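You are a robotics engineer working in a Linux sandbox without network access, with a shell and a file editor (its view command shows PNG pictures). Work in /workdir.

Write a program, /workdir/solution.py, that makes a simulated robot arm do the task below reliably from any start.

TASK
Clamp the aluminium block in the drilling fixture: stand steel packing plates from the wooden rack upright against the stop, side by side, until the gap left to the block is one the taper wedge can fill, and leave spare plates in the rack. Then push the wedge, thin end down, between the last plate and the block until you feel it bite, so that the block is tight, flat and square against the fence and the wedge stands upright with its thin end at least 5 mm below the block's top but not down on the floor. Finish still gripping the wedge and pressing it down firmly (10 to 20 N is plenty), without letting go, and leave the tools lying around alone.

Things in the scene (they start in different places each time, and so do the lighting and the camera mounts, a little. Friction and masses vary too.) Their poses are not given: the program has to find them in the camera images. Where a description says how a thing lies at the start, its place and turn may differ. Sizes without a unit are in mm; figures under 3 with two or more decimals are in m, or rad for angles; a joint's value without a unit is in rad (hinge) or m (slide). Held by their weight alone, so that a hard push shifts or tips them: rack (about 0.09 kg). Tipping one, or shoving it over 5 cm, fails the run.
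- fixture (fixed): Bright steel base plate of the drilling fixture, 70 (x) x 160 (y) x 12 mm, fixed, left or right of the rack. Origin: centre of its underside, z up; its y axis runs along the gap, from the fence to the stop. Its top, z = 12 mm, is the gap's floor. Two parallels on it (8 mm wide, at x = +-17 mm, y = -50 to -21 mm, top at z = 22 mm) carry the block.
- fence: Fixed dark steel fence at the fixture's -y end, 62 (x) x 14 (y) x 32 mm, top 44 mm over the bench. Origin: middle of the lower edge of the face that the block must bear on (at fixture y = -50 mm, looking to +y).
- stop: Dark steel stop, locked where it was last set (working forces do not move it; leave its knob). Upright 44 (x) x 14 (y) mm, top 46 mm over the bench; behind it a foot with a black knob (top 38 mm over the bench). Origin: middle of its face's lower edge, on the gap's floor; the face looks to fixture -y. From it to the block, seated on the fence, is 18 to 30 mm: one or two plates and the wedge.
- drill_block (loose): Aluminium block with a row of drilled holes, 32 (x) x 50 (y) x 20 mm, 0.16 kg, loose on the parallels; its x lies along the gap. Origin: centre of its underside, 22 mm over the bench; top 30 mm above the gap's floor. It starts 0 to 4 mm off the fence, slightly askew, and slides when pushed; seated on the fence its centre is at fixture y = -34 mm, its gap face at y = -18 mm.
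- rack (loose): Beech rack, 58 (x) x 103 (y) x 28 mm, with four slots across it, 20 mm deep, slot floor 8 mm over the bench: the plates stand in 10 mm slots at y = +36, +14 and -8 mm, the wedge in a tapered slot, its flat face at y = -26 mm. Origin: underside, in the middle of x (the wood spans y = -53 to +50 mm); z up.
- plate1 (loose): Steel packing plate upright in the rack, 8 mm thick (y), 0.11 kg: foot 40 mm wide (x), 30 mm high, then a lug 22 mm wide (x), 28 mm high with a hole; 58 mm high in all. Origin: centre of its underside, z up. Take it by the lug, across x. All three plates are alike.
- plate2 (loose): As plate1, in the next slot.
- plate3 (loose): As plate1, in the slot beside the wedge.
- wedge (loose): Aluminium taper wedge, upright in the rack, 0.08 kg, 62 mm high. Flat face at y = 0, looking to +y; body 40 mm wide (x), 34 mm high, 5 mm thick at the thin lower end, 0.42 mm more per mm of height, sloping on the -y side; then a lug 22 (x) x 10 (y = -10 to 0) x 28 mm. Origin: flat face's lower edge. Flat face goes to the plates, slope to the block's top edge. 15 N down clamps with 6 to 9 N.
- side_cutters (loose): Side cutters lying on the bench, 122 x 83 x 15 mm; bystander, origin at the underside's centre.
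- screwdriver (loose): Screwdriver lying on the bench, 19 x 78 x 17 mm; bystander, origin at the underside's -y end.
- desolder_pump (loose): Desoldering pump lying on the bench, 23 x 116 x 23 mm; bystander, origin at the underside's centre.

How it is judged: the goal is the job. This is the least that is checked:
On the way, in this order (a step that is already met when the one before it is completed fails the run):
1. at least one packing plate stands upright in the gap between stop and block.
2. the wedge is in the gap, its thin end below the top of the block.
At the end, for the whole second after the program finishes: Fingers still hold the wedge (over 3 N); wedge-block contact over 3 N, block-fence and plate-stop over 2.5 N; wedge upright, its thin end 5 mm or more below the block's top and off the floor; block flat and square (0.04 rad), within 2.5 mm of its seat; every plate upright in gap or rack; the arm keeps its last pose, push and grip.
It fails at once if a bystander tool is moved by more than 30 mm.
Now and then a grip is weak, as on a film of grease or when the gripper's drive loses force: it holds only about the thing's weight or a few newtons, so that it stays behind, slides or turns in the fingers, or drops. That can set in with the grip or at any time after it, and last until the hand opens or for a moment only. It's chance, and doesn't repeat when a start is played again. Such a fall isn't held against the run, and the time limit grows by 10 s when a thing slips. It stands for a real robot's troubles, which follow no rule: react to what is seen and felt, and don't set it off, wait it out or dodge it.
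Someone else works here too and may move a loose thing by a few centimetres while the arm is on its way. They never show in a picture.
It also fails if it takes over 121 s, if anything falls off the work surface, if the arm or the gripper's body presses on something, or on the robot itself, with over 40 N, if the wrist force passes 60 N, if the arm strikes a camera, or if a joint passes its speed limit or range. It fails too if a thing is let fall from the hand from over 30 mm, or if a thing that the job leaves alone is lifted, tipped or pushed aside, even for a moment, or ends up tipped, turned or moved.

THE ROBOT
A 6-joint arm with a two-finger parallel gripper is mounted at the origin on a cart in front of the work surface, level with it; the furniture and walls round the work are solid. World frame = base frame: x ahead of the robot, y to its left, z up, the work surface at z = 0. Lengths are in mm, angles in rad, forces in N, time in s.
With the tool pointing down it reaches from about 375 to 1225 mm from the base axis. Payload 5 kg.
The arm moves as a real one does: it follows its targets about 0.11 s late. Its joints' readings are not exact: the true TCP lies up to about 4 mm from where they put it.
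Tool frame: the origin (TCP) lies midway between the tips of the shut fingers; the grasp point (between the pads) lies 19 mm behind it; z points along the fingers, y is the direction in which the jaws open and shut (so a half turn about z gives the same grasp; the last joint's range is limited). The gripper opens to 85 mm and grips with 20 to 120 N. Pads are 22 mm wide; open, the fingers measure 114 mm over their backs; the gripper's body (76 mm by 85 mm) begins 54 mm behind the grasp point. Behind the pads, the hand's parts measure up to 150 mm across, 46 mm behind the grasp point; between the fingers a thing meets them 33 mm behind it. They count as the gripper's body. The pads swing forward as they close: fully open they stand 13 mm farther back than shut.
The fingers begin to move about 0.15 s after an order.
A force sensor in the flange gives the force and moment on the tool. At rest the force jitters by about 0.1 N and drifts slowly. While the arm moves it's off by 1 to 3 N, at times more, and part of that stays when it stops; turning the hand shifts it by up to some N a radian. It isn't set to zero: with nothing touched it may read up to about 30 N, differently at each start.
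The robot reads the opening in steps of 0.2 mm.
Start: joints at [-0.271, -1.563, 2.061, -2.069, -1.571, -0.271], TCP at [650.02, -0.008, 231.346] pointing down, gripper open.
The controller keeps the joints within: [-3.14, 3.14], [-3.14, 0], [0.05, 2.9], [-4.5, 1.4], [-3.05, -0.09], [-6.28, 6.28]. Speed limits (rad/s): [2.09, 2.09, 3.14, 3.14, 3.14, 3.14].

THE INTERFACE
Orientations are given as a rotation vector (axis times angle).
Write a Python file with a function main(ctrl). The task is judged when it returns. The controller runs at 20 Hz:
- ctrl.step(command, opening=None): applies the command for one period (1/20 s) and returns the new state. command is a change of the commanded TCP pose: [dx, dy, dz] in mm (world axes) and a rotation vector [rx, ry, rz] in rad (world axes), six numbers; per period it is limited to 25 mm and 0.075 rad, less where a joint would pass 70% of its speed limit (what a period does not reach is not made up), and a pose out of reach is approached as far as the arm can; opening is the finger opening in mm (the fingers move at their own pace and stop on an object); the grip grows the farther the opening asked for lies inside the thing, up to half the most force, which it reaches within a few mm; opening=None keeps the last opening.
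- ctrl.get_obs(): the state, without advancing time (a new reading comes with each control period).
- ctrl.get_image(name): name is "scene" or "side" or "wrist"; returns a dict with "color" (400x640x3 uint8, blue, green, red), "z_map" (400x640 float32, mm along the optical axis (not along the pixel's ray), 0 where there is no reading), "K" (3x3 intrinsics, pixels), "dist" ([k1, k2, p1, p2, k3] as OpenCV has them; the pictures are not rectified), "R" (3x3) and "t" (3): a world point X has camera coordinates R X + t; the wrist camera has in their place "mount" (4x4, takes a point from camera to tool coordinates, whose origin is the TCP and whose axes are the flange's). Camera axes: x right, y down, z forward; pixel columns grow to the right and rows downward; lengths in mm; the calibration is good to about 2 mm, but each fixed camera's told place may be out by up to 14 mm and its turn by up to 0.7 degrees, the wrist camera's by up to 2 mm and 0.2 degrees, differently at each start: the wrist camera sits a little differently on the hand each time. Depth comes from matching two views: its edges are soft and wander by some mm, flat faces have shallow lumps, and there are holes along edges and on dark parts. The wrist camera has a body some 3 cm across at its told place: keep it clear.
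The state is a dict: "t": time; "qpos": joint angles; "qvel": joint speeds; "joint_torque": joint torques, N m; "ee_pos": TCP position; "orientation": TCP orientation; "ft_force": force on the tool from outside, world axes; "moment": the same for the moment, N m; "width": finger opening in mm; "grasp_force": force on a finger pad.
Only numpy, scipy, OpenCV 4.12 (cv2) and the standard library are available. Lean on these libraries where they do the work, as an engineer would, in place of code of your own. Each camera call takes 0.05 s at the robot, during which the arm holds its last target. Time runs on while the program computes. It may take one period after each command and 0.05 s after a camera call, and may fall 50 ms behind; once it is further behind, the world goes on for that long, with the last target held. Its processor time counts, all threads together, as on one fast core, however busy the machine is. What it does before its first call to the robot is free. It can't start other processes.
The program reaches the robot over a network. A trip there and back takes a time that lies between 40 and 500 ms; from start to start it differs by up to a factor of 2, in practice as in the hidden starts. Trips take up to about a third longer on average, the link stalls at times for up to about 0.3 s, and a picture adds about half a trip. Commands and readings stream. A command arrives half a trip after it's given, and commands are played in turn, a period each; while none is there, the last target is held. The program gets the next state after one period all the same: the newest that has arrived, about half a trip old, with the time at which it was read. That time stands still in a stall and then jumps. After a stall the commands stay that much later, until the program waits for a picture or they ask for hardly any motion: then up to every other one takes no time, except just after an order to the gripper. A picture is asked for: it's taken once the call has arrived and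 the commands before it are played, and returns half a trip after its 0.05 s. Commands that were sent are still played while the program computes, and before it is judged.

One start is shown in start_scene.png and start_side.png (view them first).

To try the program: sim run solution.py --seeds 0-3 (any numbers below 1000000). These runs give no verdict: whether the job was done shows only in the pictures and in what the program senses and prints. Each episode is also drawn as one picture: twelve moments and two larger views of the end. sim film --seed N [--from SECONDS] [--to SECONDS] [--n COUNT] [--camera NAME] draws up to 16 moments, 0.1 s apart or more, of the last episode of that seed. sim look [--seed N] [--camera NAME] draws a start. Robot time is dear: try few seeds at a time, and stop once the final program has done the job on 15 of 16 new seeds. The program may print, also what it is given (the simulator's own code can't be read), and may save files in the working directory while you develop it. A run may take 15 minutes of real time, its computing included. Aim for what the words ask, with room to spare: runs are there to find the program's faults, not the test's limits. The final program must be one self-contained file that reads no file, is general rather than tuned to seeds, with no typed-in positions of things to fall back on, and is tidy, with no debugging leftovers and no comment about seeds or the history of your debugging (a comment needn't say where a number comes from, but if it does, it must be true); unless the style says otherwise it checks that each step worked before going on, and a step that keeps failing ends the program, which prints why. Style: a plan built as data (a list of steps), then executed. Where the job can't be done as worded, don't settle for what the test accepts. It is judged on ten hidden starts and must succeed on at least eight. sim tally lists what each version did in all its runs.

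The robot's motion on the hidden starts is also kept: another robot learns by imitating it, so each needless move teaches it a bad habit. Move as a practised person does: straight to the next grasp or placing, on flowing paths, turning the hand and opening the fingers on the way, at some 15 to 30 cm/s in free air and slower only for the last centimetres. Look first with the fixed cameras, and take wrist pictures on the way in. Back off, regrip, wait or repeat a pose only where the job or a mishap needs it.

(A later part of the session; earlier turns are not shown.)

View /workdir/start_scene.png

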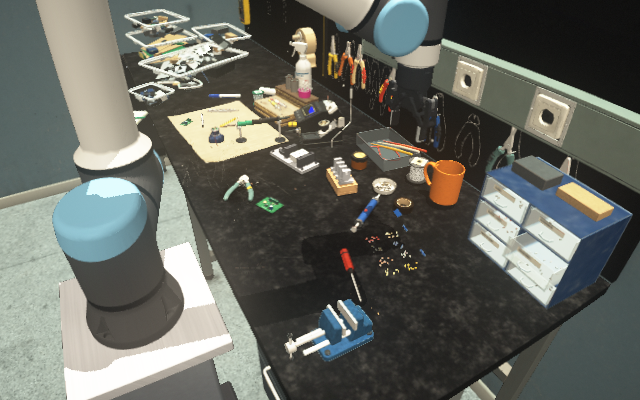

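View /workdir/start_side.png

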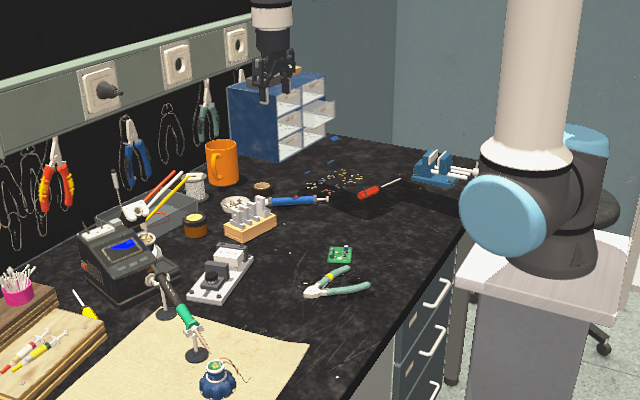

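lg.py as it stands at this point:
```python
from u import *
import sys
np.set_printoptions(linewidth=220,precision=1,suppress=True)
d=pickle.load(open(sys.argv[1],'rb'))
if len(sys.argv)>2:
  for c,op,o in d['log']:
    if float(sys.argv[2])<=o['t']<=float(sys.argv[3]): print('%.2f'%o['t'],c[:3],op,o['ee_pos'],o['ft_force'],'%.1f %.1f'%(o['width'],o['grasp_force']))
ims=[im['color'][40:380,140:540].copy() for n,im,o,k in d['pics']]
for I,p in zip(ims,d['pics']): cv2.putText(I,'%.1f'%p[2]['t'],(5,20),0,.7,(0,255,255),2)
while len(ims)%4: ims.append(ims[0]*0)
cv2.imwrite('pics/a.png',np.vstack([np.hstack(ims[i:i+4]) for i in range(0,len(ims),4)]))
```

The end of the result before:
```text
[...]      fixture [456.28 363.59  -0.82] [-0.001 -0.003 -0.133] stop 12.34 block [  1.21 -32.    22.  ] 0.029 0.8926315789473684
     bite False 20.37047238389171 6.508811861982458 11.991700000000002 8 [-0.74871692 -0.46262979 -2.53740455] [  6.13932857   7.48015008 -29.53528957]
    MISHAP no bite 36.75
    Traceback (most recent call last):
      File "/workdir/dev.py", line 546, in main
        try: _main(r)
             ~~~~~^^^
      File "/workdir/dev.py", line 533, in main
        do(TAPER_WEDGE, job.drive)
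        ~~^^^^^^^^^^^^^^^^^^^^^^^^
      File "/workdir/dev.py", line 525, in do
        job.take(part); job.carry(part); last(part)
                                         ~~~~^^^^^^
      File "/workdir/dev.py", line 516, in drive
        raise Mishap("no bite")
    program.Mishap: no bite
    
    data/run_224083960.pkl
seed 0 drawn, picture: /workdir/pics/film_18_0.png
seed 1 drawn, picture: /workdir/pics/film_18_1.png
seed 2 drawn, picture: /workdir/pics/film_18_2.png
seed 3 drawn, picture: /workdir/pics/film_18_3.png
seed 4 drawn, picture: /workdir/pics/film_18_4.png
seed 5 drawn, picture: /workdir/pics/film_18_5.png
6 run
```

```bash
cd /workdir; python3 lg.py data/run_224083960.pkl 24 29 | awk 'NR%2==0'; echo; python3 lg.py data/run_224050726.pkl 14.6 15.2;echo; python3 lg.py data/run_224068705.pkl 6.8 10.4
```

```text
24.06 [ 0.   0.1 -1.4] 14.0 [453.5 345.4  94.8] [  5.7 -16.3  -3.4] 20.6 59.1
24.16 [ 0.   0.2 -1.9] 14.0 [453.5 345.4  85.3] [  5.5 -17.3  -4.1] 20.6 59.1
24.26 [ 0.   0.2 -2. ] 14.0 [453.4 345.4  79.6] [  5.9 -16.5  -4. ] 20.6 59.1
24.37 [ 0.   0.2 -1.8] 14.0 [453.5 345.6  76.5] [  5.5 -16.6  -3.4] 20.6 59.1
24.46 [ 0.   0.1 -1.3] 14.0 [453.6 345.8  74. ] [  5.8 -15.8  -3.4] 20.6 59.1
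24.56 [ 0.   0.1 -0.7] 14.0 [453.7 346.1  70.5] [  5.9 -16.4  -3.7] 20.6 59.1
24.66 [ 0.   0.  -0.2] 14.0 [453.7 346.4  66.6] [  5.8 -16.3  -3.4] 20.6 59.1
24.76 [ 0.  0. -0.] 14.0 [453.8 346.7  63. ] [  6.3 -16.1  -3.8] 20.6 59.1
24.86 [-0.  -0.1  0.9] 14.0 [453.8 346.9  60.3] [  5.9 -17.   -3.6] 20.6 59.1
24.97 [ 0.   0.  -0.6] 14.0 [453.8 347.1  58.5] [  6.  -16.5  -3.2] 20.6 59.1
25.05 [ 0.   0.1 -0.8] 14.0 [453.8 347.1  58. ] [  6.  -16.2  -3.2] 20.6 59.1
25.17 [ 0.   0.1 -0.6] 14.0 [453.7 346.9  59.3] [  6.1 -17.   -4. ] 20.6 59.1
25.27 [ 0. -0.  0.] 14.0 [453.9 346.9  61.1] [  5.8 -16.5  -3.3] 20.6 59.1
25.37 [-0.  -0.   0.6] 14.0 [453.9 347.   60.5] [  5.9 -16.3  -3.4] 20.6 59.1
25.45 [-0.  -0.   0.3] 14.0 [453.9 347.1  59.3] [  5.9 -16.4  -3.7] 20.6 59.1
25.55 [ 0.   0.  -0.3] 14.0 [453.8 347.1  58. ] [  5.6 -16.9  -3.5] 20.6 59.1
25.66 [ 0.   0.  -0.5] 14.0 [453.8 347.1  57.7] [  5.8 -16.4  -3.4] 20.6 59.1
25.76 [ 0.   0.  -0.4] 14.0 [453.8 347.1  58.6] [  5.6 -16.7  -3.2] 20.6 59.1
25.87 [-0.  -0.   0.1] 14.0 [453.9 347.1  59.3] [  5.6 -16.7  -3.3] 20.6 59.1
25.97 [-0.  -0.   0.3] 14.0 [453.9 347.1  58.9] [  5.9 -16.9  -3.3] 20.6 59.1
26.07 [-0.  -0.   0.1] 14.0 [453.8 347.2  57.9] [  5.5 -17.   -3.2] 20.6 59.1
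26.17 [ 0.   0.  -0.2] 14.0 [453.9 347.2  57.2] [  5.6 -16.4  -2.7] 20.6 59.1
26.24 [ 0.   0.  -0.3] 14.0 [453.9 347.2  57.2] [  6.  -16.3  -3.4] 20.6 59.1
26.37 [ 0.   0.  -0.2] 14.0 [453.9 347.2  57.7] [  6.2 -16.3  -3.5] 20.6 59.1
26.47 [ 0. -0.  0.] 14.0 [453.9 347.2  57.8] [  6.2 -16.6  -3.4] 20.6 59.1
26.56 [ 0.  -0.   0.1] 14.0 [453.9 347.2  57.5] [  6.2 -16.7  -3.3] 20.6 59.1
26.67 [-0. -0. -0.] 14.0 [453.9 347.3  56.9] [  5.9 -16.   -1.3] 20.6 59.2
26.76 [-0.   0.  -0.1] 14.0 [454.  347.4  56.6] [  5.3 -16.2   0.3] 20.6 59.4
26.86 [-0.   0.  -0.2] 14.0 [454.  347.4  56.6] [  5.8 -15.9  -1.4] 20.6 59.4
26.95 [ 0.   0.  -0.1] 14.0 [454.  347.4  56.7] [  6.3 -15.5  -2.6] 20.6 59.2
27.06 [ 0.  0. -0.] 14.0 [454.  347.4  56.7] [  5.8 -16.   -1.3] 20.6 59.2
27.16 [-0. -0.  0.] 14.0 [454.1 347.4  56.5] [  5.1 -16.7   1. ] 20.6 59.4
27.24 [-0. -0.  0.] 14.0 [454.1 347.5  56.3] [  4.5 -17.7   3.3] 20.6 59.7
27.37 [-0.  -0.  -0.1] 14.0 [454.2 347.5  56. ] [  3.3 -19.2   6.1] 20.6 60.1
27.46 [-0.  -0.  -0.1] 14.0 [454.3 347.5  56. ] [  2.9 -19.7   7.1] 20.6 60.2
27.55 [-0.  -0.  -0.1] 14.0 [454.2 347.5  56. ] [  3.8 -18.9   4.9] 20.6 60.1
27.65 [ 0.   0.  -0.1] 14.0 [454.2 347.5  56. ] [  4.6 -18.4   4.1] 20.6 60.0
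27.75 [ 0.  0. -0.] 14.0 [454.3 347.5  56. ] [  3.8 -18.9   6.7] 20.6 60.1
27.87 [-0. -0.  0.] 14.0 [454.3 347.4  55.9] [  3.2 -19.    8.2] 20.6 60.3
27.96 [-0. -0. -0.] 14.0 [454.3 347.4  55.8] [  3.  -19.2   9.3] 20.6 60.4
28.06 [-0. -0. -0.] 14.0 [454.3 347.5  55.7] [  2.4 -19.6  10.2] 20.6 60.6
28.15 [-0. -0. -0.] 14.0 [454.4 347.5  55.7] [  2.  -20.1  11.2] 20.6 60.7
28.25 [-0. -0. -0.] 14.0 [454.3 347.4  55.7] [  3.6 -18.9   8.8] 20.6 60.6
28.37 [ 0.   0.  -0.1] 14.0 [454.3 347.4  55.7] [  4.5 -17.8   7.5] 20.6 60.4
28.47 [ 0.  0. -0.] 14.0 [454.3 347.4  55.7] [  4.6 -17.3   7.6] 20.6 60.4
28.56 [-0.  0. -0.] 14.0 [454.3 347.4  55.7] [  4.3 -17.    8.8] 20.6 60.4
28.66 [-0. -0. -0.] 14.0 [454.3 347.4  55.7] [  3.4 -18.   10.5] 20.6 60.7
28.76 [-0. -0.  0.] 14.0 [454.3 347.4  55.6] [  2.4 -18.4  12.2] 20.6 60.7
28.87 [-0. -0.  0.] 14.0 [454.4 347.5  55.6] [  1.9 -19.   13.5] 20.6 60.9
28.97 [-0. -0. -0.] 14.0 [454.4 347.5  55.5] [  2.2 -18.6  12.9] 20.6 60.9

14.62 [ -1.1 -15.8   0. ] 14.0 [541.8 308.2 129.9] [ 10.7   7.4 -22. ] 20.2 58.7
14.67 [ -1.1 -15.9   0. ] 14.0 [541.3 300.2 130. ] [ 10.9   8.  -21.4] 20.2 58.7
14.73 [ -1.1 -15.8   0. ] 14.0 [540.4 287.3 130. ] [ 10.7   7.  -21.6] 20.2 58.7
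14.78 [ -1.1 -15.5   0. ] 14.0 [539.8 278.1 130. ] [ 11.4   7.1 -20.6] 20.2 58.6
14.82 [ -1.1 -15.    0. ] 14.0 [538.9 265.9 130. ] [  9.8   7.7 -21.7] 20.2 58.6
14.88 [ -1.  -14.2   0. ] 14.0 [537.9 250.4 130. ] [ 10.4   5.7 -23. ] 21.1 30.3
14.93 [ -0.9 -13.3   0. ] 14.0 [536.9 236.1 130. ] [ 10.8   6.5 -21.9] 21.8 7.7
14.98 [ -0.9 -12.2   0. ] 14.0 [535.9 221.8 130. ] [  9.7   6.8 -22.8] 19.8 61.0
15.03 [ -0.8 -10.9   0. ] 14.0 [535.  209.9 130. ] [ 10.    6.  -22.6] 19.8 60.6
15.07 [-0.7 -9.6  0. ] 14.0 [534.  194.8 130. ] [ 10.2   6.8 -21. ] 19.8 60.6
15.12 [-0.6 -8.1  0. ] 14.0 [532.9 179.3 130. ] [  9.8   6.3 -21.9] 19.8 60.7
15.17 [-0.5 -6.7  0. ] 14.0 [532.  166.3 130. ] [  9.5   7.  -21.7] 19.8 60.7

6.83 [ 0.5 -3.   0. ] 14.0 [553.8 234.9 130. ] [-13.2   3.7  -5.1] 20.4 58.6
6.88 [ 0.3 -1.6  0. ] 14.0 [556.5 219.9 130. ] [-12.8   3.1  -6.1] 20.4 58.6
6.93 [ 0.1 -0.5  0. ] 14.0 [559.5 203.5 130. ] [-11.1   4.2  -4.3] 20.4 58.6
6.98 [ 0. -0.  0.] 14.0 [561.8 190.5 130. ] [-10.8   2.8  -5.1] 20.4 58.6
7.03 [0. 0. 0.] 14.0 [563.5 180.8 129.9] [-12.7   2.8  -5. ] 20.4 58.6
7.08 [0. 0. 0.] 14.0 [565.6 169.1 129.9] [-12.6   2.2  -6.4] 20.4 58.6
7.13 [0. 0. 0.] 14.0 [567.  161.  129.9] [-12.2   1.8  -6. ] 20.4 58.6
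7.17 [0. 0. 0.] 14.0 [567.8 156.5 129.9] [-12.6   2.1  -5.6] 20.4 58.6
7.84 [-1.   0.5 -0. ] 14.0 [569.9 144.  129.9] [-12.9   3.6  -5.9] 21.8 11.0
7.89 [-2.9  1.3 -0.1] 14.0 [569.9 144.  129.9] [-13.    3.7  -5.9] 21.8 9.4
7.93 [-1.   0.5 -0.5] 14.0 [569.9 144.  129.9] [-13.2   3.8  -5.6] 21.8 8.5
7.98 [ 0.  -0.  -1.3] 14.0 [569.9 144.  129.9] [-13.    3.9  -5.8] 20.0 61.7
8.04 [ 0.  -0.  -2.4] 14.0 [569.9 144.  129.9] [-13.    3.7  -6. ] 20.0 61.7
8.09 [ 0.  -0.  -3.6] 14.0 [569.9 144.  129.9] [-13.    3.8  -6. ] 20.0 61.7
8.13 [ 0.  -0.  -4.7] 14.0 [569.9 144.  129.9] [-12.6   3.6  -6.1] 20.0 61.7
8.19 [ 0.  -0.  -5.8] 14.0 [569.3 144.3 129.9] [-11.8   3.   -5.8] 20.0 61.7
8.22 [ 0.  -0.  -6.6] 14.0 [568.5 144.7 129.9] [-12.    3.7  -5.3] 20.0 61.7
8.29 [ 0.  -0.  -7.2] 14.0 [566.4 145.6 129.6] [-13.4   3.4  -4.9] 20.0 61.8
8.32 [ 0.  -0.  -7.5] 14.0 [565.8 145.9 129.2] [-13.6   3.7  -5. ] 20.0 61.8
8.38 [ 0.  -0.  -7.4] 14.0 [565.4 146.1 128.1] [-13.1   3.4  -5. ] 20.0 61.8
8.44 [ 0.  -0.  -7.1] 14.0 [565.3 146.2 125.2] [-13.7   3.6  -4.6] 20.0 61.8
8.49 [ 0.  -0.  -6.4] 14.0 [565.3 146.2 121.7] [-13.5   3.9  -4.4] 20.0 61.8
8.54 [ 0.  -0.  -5.5] 14.0 [565.3 146.2 117. ] [-13.7   3.2  -4.7] 20.0 61.8
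8.59 [ 0.  -0.  -4.4] 14.0 [565.3 146.2 111.5] [-13.6   2.2  -5.7] 20.0 61.8
8.63 [ 0.   0.  -3.3] 14.0 [565.3 146.2 106.6] [-13.4   2.2  -5.3] 20.0 61.8
8.69 [ 0.2  0.6 -2.5] 14.0 [565.3 146.2  98.9] [-12.4   3.1  -5. ] 20.0 61.8
8.73 [ 0.3  1.1 -1.9] 14.0 [565.3 146.2  93. ] [-12.7   3.1  -5.4] 20.0 61.8
8.79 [ 0.1  0.5 -0.7] 14.0 [565.4 146.1  84.6] [-12.9   3.5  -5.2] 20.0 61.8
8.82 [ 0.  0. -0.] 14.0 [565.3 146.1  79.9] [-13.    3.1  -5.7] 20.0 61.8
8.88 [0. 0. 0.] 44.0 [565.4 146.1  72.3] [-12.4   3.6  -4.8] 20.0 61.8
8.94 [0. 0. 0.] 44.0 [565.3 146.1  65.6] [-12.2   3.3  -6.4] 20.0 61.8
8.99 [0. 0. 0.] 44.0 [565.2 146.1  60.9] [-13.    3.5  -6.2] 20.0 61.8
9.04 [0. 0. 0.] 44.0 [565.3 146.3  57.3] [-13.6   2.4  -5.1] 20.0 61.8
9.08 [0. 0. 0.] 44.0 [565.4 146.8  54.9] [-13.    2.7  -4.7] 20.0 61.8
9.14 [0. 0. 0.] 44.0 [566.3 147.5  53.3] [-22.8   3.   42.1] 20.0 67.0
9.19 [0.  0.  0.6] 44.0 [567.5 147.9  53.2] [-23.9   2.4  42.4] 20.0 67.1
9.24 [0.  0.  3.3] 44.0 [568.  148.1  53.2] [-23.5   1.9  43.2] 20.0 67.1
9.28 [0.  0.  6.6] 44.0 [568.2 148.1  53.2] [-24.4   1.1  43. ] 20.0 67.2
9.34 [0. 0. 9.] 44.0 [567.7 148.2  52.7] [-13.4   2.6  -4.2] 24.9 0.0
9.39 [0.  0.  9.5] 44.0 [566.5 148.3  51.6] [-13.2   3.2  -4.3] 32.2 0.0
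9.44 [-0.   0.1  8. ] 44.0 [566.1 148.3  51.2] [-13.    3.2  -3.8] 39.5 0.0
9.49 [-0.1  0.6  5.1] 44.0 [566.1 148.3  51.1] [-12.9   3.1  -3.7] 43.7 0.0
9.53 [-0.2  1.7  1.8] 44.0 [566.  148.3  51.2] [-12.9   3.   -3.6] 44.0 0.0
9.57 [-0.4  3.1  0.1] 44.0 [565.9 148.3  51.6] [-12.7   2.5  -4.4] 44.0 0.0
9.63 [-0.7  4.8  0. ] 44.0 [565.8 148.3  54.2] [-12.1   3.1  -5.7] 44.0 0.0
9.66 [-0.9  6.6  0. ] 44.0 [565.7 148.3  56.3] [-12.6   3.1  -5.7] 44.0 0.0
9.74 [-1.2  8.4  0. ] 44.0 [565.7 148.3  67.6] [-12.9   2.1  -4.5] 44.0 0.0
9.78 [-1.5 10.1  0. ] 44.0 [565.9 148.3  74.6] [-12.7   2.4  -4. ] 44.0 0.0
9.81 [-1.7 11.8  0. ] 44.0 [566.  148.4  78.8] [-12.4   2.1  -3.6] 44.0 0.0
9.89 [-1.9 13.2  0. ] 44.0 [566.3 149.2  89.7] [-13.8   1.7  -2.7] 44.0 0.0
9.94 [-2.1 14.3  0. ] 44.0 [566.2 150.7  93. ] [-12.4   2.1  -3.2] 44.0 0.0
9.98 [-2.2 15.1  0. ] 44.0 [565.8 152.9  94.3] [-12.5   1.1  -3.6] 44.0 0.0
10.03 [-2.3 15.7  0. ] 44.0 [565.2 156.1  94.8] [-13.8   1.3  -3.8] 44.0 0.0
10.09 [-2.3 15.8  0. ] 44.0 [564.  163.6  95. ] [-13.5   1.2  -4.9] 44.0 0.0
10.12 [-2.3 15.6  0. ] 44.0 [563.5 167.2  95. ] [-13.4   1.5  -4.6] 44.0 0.0
10.18 [-2.2 15.1  0. ] 44.0 [561.8 179.   95. ] [-13.4   2.7  -4. ] 44.0 0.0
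10.24 [-2.  14.2  0. ] 44.0 [560.  191.7  95. ] [-12.4   2.9  -5.2] 44.0 0.0
10.28 [-1.9 13.   0. ] 44.0 [558.9 199.8  95. ] [-13.    2.1  -4.9] 44.0 0.0
10.32 [-1.7 11.6  0. ] 44.0 [557.3 210.8  95. ] [-13.    1.9  -6.1] 44.0 0.0
10.38 [-1.4 10.   0. ] 44.0 [554.6 229.9  95. ] [-12.6   2.9  -5.4] 44.0 0.0
```

```bash
cd /workdir; python3 lg.py data/run_224083960.pkl 29 37 | awk 'NR%2==0'
```

```text
29.06 [-0.  0. -0.] 14.0 [454.3 347.5  55.5] [  3.1 -18.2  11.6] 20.6 60.8
29.15 [ 0.  0. -0.] 14.0 [454.3 347.4  55.6] [  4.6 -16.9   9. ] 20.6 60.6
29.26 [ 0.   0.  -0.1] 14.0 [454.3 347.4  55.6] [  6.  -16.1   7. ] 20.6 60.4
29.36 [ 0.  0. -0.] 14.0 [454.3 347.4  55.6] [  5.9 -16.3   7.6] 20.6 60.4
29.46 [-0. -0. -0.] 14.0 [454.3 347.4  55.5] [  5.  -17.    9.7] 20.6 60.5
29.56 [-0. -0.  0.] 14.0 [454.3 347.5  55.5] [  3.  -18.4  13.4] 20.6 61.0
29.66 [-0.  -0.   0.1] 14.0 [454.3 347.5  55.5] [  1.9 -19.   14.8] 20.6 61.0
29.76 [-0. -0.  0.] 14.0 [454.4 347.5  55.4] [  1.3 -19.7  16. ] 20.6 61.2
29.87 [-0. -0. -0.] 14.0 [454.4 347.5  55.4] [  1.5 -19.5  15.6] 20.6 61.2
29.93 [-0.  0. -0.] 14.0 [454.4 347.5  55.4] [  3.  -18.7  13.3] 20.6 61.1
30.06 [ 0.   0.  -0.1] 14.0 [454.3 347.4  55.4] [  6.8 -16.1   7.3] 20.6 60.3
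30.17 [ 0.   0.1 -0.1] 14.0 [454.3 347.4  55.5] [  7.9 -15.6   5.4] 20.6 60.0
30.26 [ 0.  0. -0.] 14.0 [454.3 347.4  55.5] [  8.2 -15.4   5.4] 20.6 60.0
30.34 [-0.  0. -0.] 14.0 [454.3 347.4  55.5] [  7.4 -15.9   6.9] 20.6 60.1
30.46 [-0. -0.  0.] 14.0 [454.3 347.5  55.4] [  3.6 -18.5  14.5] 20.6 60.9
30.57 [-0.1 -0.1  0.1] 14.0 [454.4 347.5  55.3] [  1.8 -19.6  17.9] 20.6 61.5
30.64 [-0.  -0.   0.1] 14.0 [454.4 347.5  55.2] [  1.6 -20.2  17.9] 20.6 61.5
30.76 [-0. -0. -0.] 14.0 [454.4 347.5  55.2] [  1.3 -20.2  18.5] 20.6 61.6
30.86 [ 0.  0. -0.] 14.0 [454.4 347.5  55.3] [  4.3 -18.1  13. ] 20.6 61.1
30.97 [ 0.   0.1 -0.1] 14.0 [454.3 347.4  55.3] [  8.9 -15.2   4.9] 20.6 60.0
31.07 [ 0.1  0.1 -0.1] 14.0 [454.3 347.4  55.4] [ 10.3 -14.5   2.8] 20.6 59.7
31.17 [ 0.  0. -0.] 14.0 [454.3 347.4  55.4] [ 10.2 -14.1   3. ] 20.6 59.7
31.25 [-0.  0.  0.] 14.0 [454.3 347.4  55.4] [  8.7 -15.1   6.1] 20.6 59.9
31.37 [-0.  -0.   0.1] 14.0 [454.4 347.5  55.3] [  3.1 -19.2  16.5] 20.6 61.3
31.46 [-0.1 -0.1  0.1] 14.0 [454.4 347.6  55.1] [  1.1 -21.   19.7] 20.6 61.7
31.57 [-0.  -0.1  0. ] 14.0 [454.5 347.6  55. ] [  0.1 -22.   21.6] 20.6 61.9
31.67 [-0. -0. -0.] 14.0 [454.5 347.6  55. ] [  0.6 -21.6  19.8] 20.6 61.8
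31.74 [ 0.   0.  -0.1] 14.0 [454.5 347.5  55.1] [  4.5 -18.9  13.2] 20.6 61.2
31.87 [ 0.1  0.1 -0.1] 14.0 [454.3 347.4  55.2] [ 10.2 -14.8   2.9] 20.6 59.7
31.95 [ 0.1  0.1 -0.1] 14.0 [454.3 347.4  55.3] [ 11.7 -13.5   0.4] 20.6 59.5
32.05 [ 0.  0. -0.] 14.0 [454.3 347.4  55.3] [ 11.1 -13.3   1.8] 20.6 59.6
32.17 [-0. -0.  0.] 14.0 [454.3 347.4  55.2] [  6.6 -16.4   9.8] 20.6 60.4
32.27 [-0.1 -0.1  0.1] 14.0 [454.4 347.5  55.1] [  1.9 -19.5  19. ] 20.6 61.7
32.35 [-0.1 -0.1  0.2] 14.0 [454.5 347.6  55. ] [ -0.2 -21.8  22.1] 20.6 62.1
32.44 [-0.  -0.1  0. ] 14.0 [454.5 347.6  54.9] [ -0.9 -22.9  24. ] 20.6 62.3
32.55 [ 0. -0. -0.] 14.0 [454.5 347.6  54.9] [  1.  -21.5  20.4] 20.6 62.0
32.65 [ 0.   0.1 -0.1] 14.0 [454.5 347.5  55. ] [  7.8 -16.6   7.5] 20.6 60.3
32.75 [ 0.1  0.1 -0.2] 14.0 [454.4 347.4  55.1] [ 11.8 -13.7   0.5] 20.6 59.5
32.86 [ 0.   0.1 -0.1] 14.0 [454.3 347.4  55.3] [ 11.3 -12.8   0.9] 20.6 59.6
32.95 [-0.  0.  0.] 14.0 [454.3 347.4  55.3] [ 10.9 -12.8   2.1] 20.6 59.6
33.06 [-0. -0.  0.] 14.0 [454.3 347.5  55.2] [  4.9 -17.1  13.3] 20.6 61.0
33.17 [-0.1 -0.1  0.2] 14.0 [454.5 347.6  55. ] [  0.6 -21.1  22.2] 20.6 62.1
33.26 [-0.1 -0.1  0.1] 14.0 [454.6 347.6  54.8] [ -0.5 -22.8  24.7] 20.6 62.4
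33.36 [-0. -0.  0.] 14.0 [454.6 347.7  54.8] [ -0.8 -23.4  24.9] 20.6 62.5
33.45 [ 0.  0. -0.] 14.0 [454.5 347.6  54.8] [  2.5 -20.8  18.6] 20.6 61.9
33.56 [ 0.1  0.1 -0.2] 14.0 [454.4 347.5  55. ] [  9.9 -15.7   4.9] 20.6 60.0
33.65 [ 0.1  0.1 -0.2] 14.0 [454.3 347.4  55.1] [ 11.6 -13.3   1.3] 20.6 59.6
33.76 [ 0.  0. -0.] 14.0 [454.3 347.4  55.3] [ 11.4 -12.3   1.7] 20.6 59.7
33.84 [-0.  -0.   0.1] 14.0 [454.3 347.4  55.2] [  9.7 -13.6   5. ] 20.6 59.9
33.93 [-0.1 -0.1  0.1] 14.0 [454.3 347.5  55.1] [  4.1 -17.8  15.8] 20.6 61.4
33.94 [-0.1 -0.1  0.1] 14.0 [454.3 347.5  55.1] [  3.4 -17.9  17. ] 20.6 61.5
34.16 [-0.  -0.   0.1] 14.0 [454.6 347.7  54.7] [ -1.1 -23.   26.1] 20.6 62.5
34.26 [-0.  -0.1  0.1] 14.0 [454.6 347.7  54.8] [  0.5 -22.1  23.1] 20.6 62.3
34.37 [ 0.   0.  -0.1] 14.0 [454.5 347.6  54.9] [  7.6 -16.9   9.6] 20.6 60.6
34.44 [ 0.1  0.1 -0.2] 14.0 [454.4 347.5  54.9] [ 10.  -15.3   5. ] 20.6 60.0
34.57 [ 0.1  0.1 -0.1] 14.0 [454.4 347.5  55. ] [ 12.1 -13.5   1.7] 20.6 59.6
34.65 [ 0.  0. -0.] 14.0 [454.3 347.4  55.1] [ 11.3 -13.    2.7] 20.6 59.7
34.75 [-0.  0.  0.] 14.0 [454.4 347.5  55. ] [  8.7 -14.8   7.4] 20.6 60.1
34.85 [-0.1 -0.1  0.1] 14.0 [454.5 347.6  54.9] [  1.9 -19.8  20.3] 20.6 61.9
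34.96 [-0.1 -0.1  0.2] 14.0 [454.6 347.6  54.8] [ -1.  -22.6  25.5] 20.6 62.5
35.06 [-0.  -0.1  0.1] 14.0 [454.6 347.7  54.7] [ -2.  -23.5  27. ] 20.6 62.6
35.17 [-0. -0.  0.] 14.0 [454.6 347.7  54.7] [ -0.5 -22.6  24.2] 20.6 62.4
35.26 [ 0.   0.  -0.1] 14.0 [454.6 347.6  54.8] [  6.5 -18.   11.8] 20.6 60.8
35.36 [ 0.1  0.1 -0.2] 14.0 [454.4 347.5  55. ] [ 11.8 -13.9   1.5] 20.6 59.6
35.45 [ 0.1  0.1 -0.2] 14.0 [454.3 347.4  55.1] [ 11.5 -12.5   2.2] 20.6 59.7
35.56 [-0.  0.  0.] 14.0 [454.3 347.4  55.2] [ 12.3 -11.7   0.5] 20.6 59.5
35.66 [-0. -0.  0.] 14.0 [454.3 347.4  55.1] [  7.8 -14.9   9.1] 20.6 60.4
35.77 [-0.1 -0.1  0.2] 14.0 [454.5 347.6  54.9] [ -0.  -20.   22.6] 20.6 62.2
35.85 [-0.1 -0.1  0.2] 14.0 [454.6 347.7  54.7] [ -1.4 -22.9  26.3] 20.6 62.6
35.95 [-0.  -0.1  0. ] 14.0 [454.6 347.7  54.7] [ -1.7 -23.9  26.4] 20.6 62.6
36.07 [ 0. -0. -0.] 14.0 [454.6 347.7  54.7] [  1.3 -21.4  20.8] 20.6 62.1
36.16 [ 0.1  0.1 -0.1] 14.0 [454.5 347.6  54.8] [  9.1 -15.9   6.7] 20.6 60.2
36.25 [ 0.1  0.1 -0.2] 14.0 [454.4 347.5  55. ] [ 12.5 -13.3   1. ] 20.6 59.5
36.35 [ 0.   0.1 -0.1] 14.0 [454.3 347.4  55.2] [ 10.9 -12.2   2.9] 20.6 59.8
36.45 [-0.   0.   0.1] 14.0 [454.3 347.4  55.2] [ 10.4 -12.3   4.3] 20.6 59.8
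36.55 [-0.  -0.1  0.1] 14.0 [454.3 347.5  55.1] [  4.4 -17.1  15.4] 20.6 61.3
36.67 [-0.1 -0.1  0.2] 14.0 [454.5 347.6  54.8] [ -0.6 -21.7  24.9] 20.6 62.5
36.75 [-0.1 -0.1  0.1] 14.0 [454.6 347.7  54.7] [ -1.5 -23.6  26.4] 20.6 62.6
```

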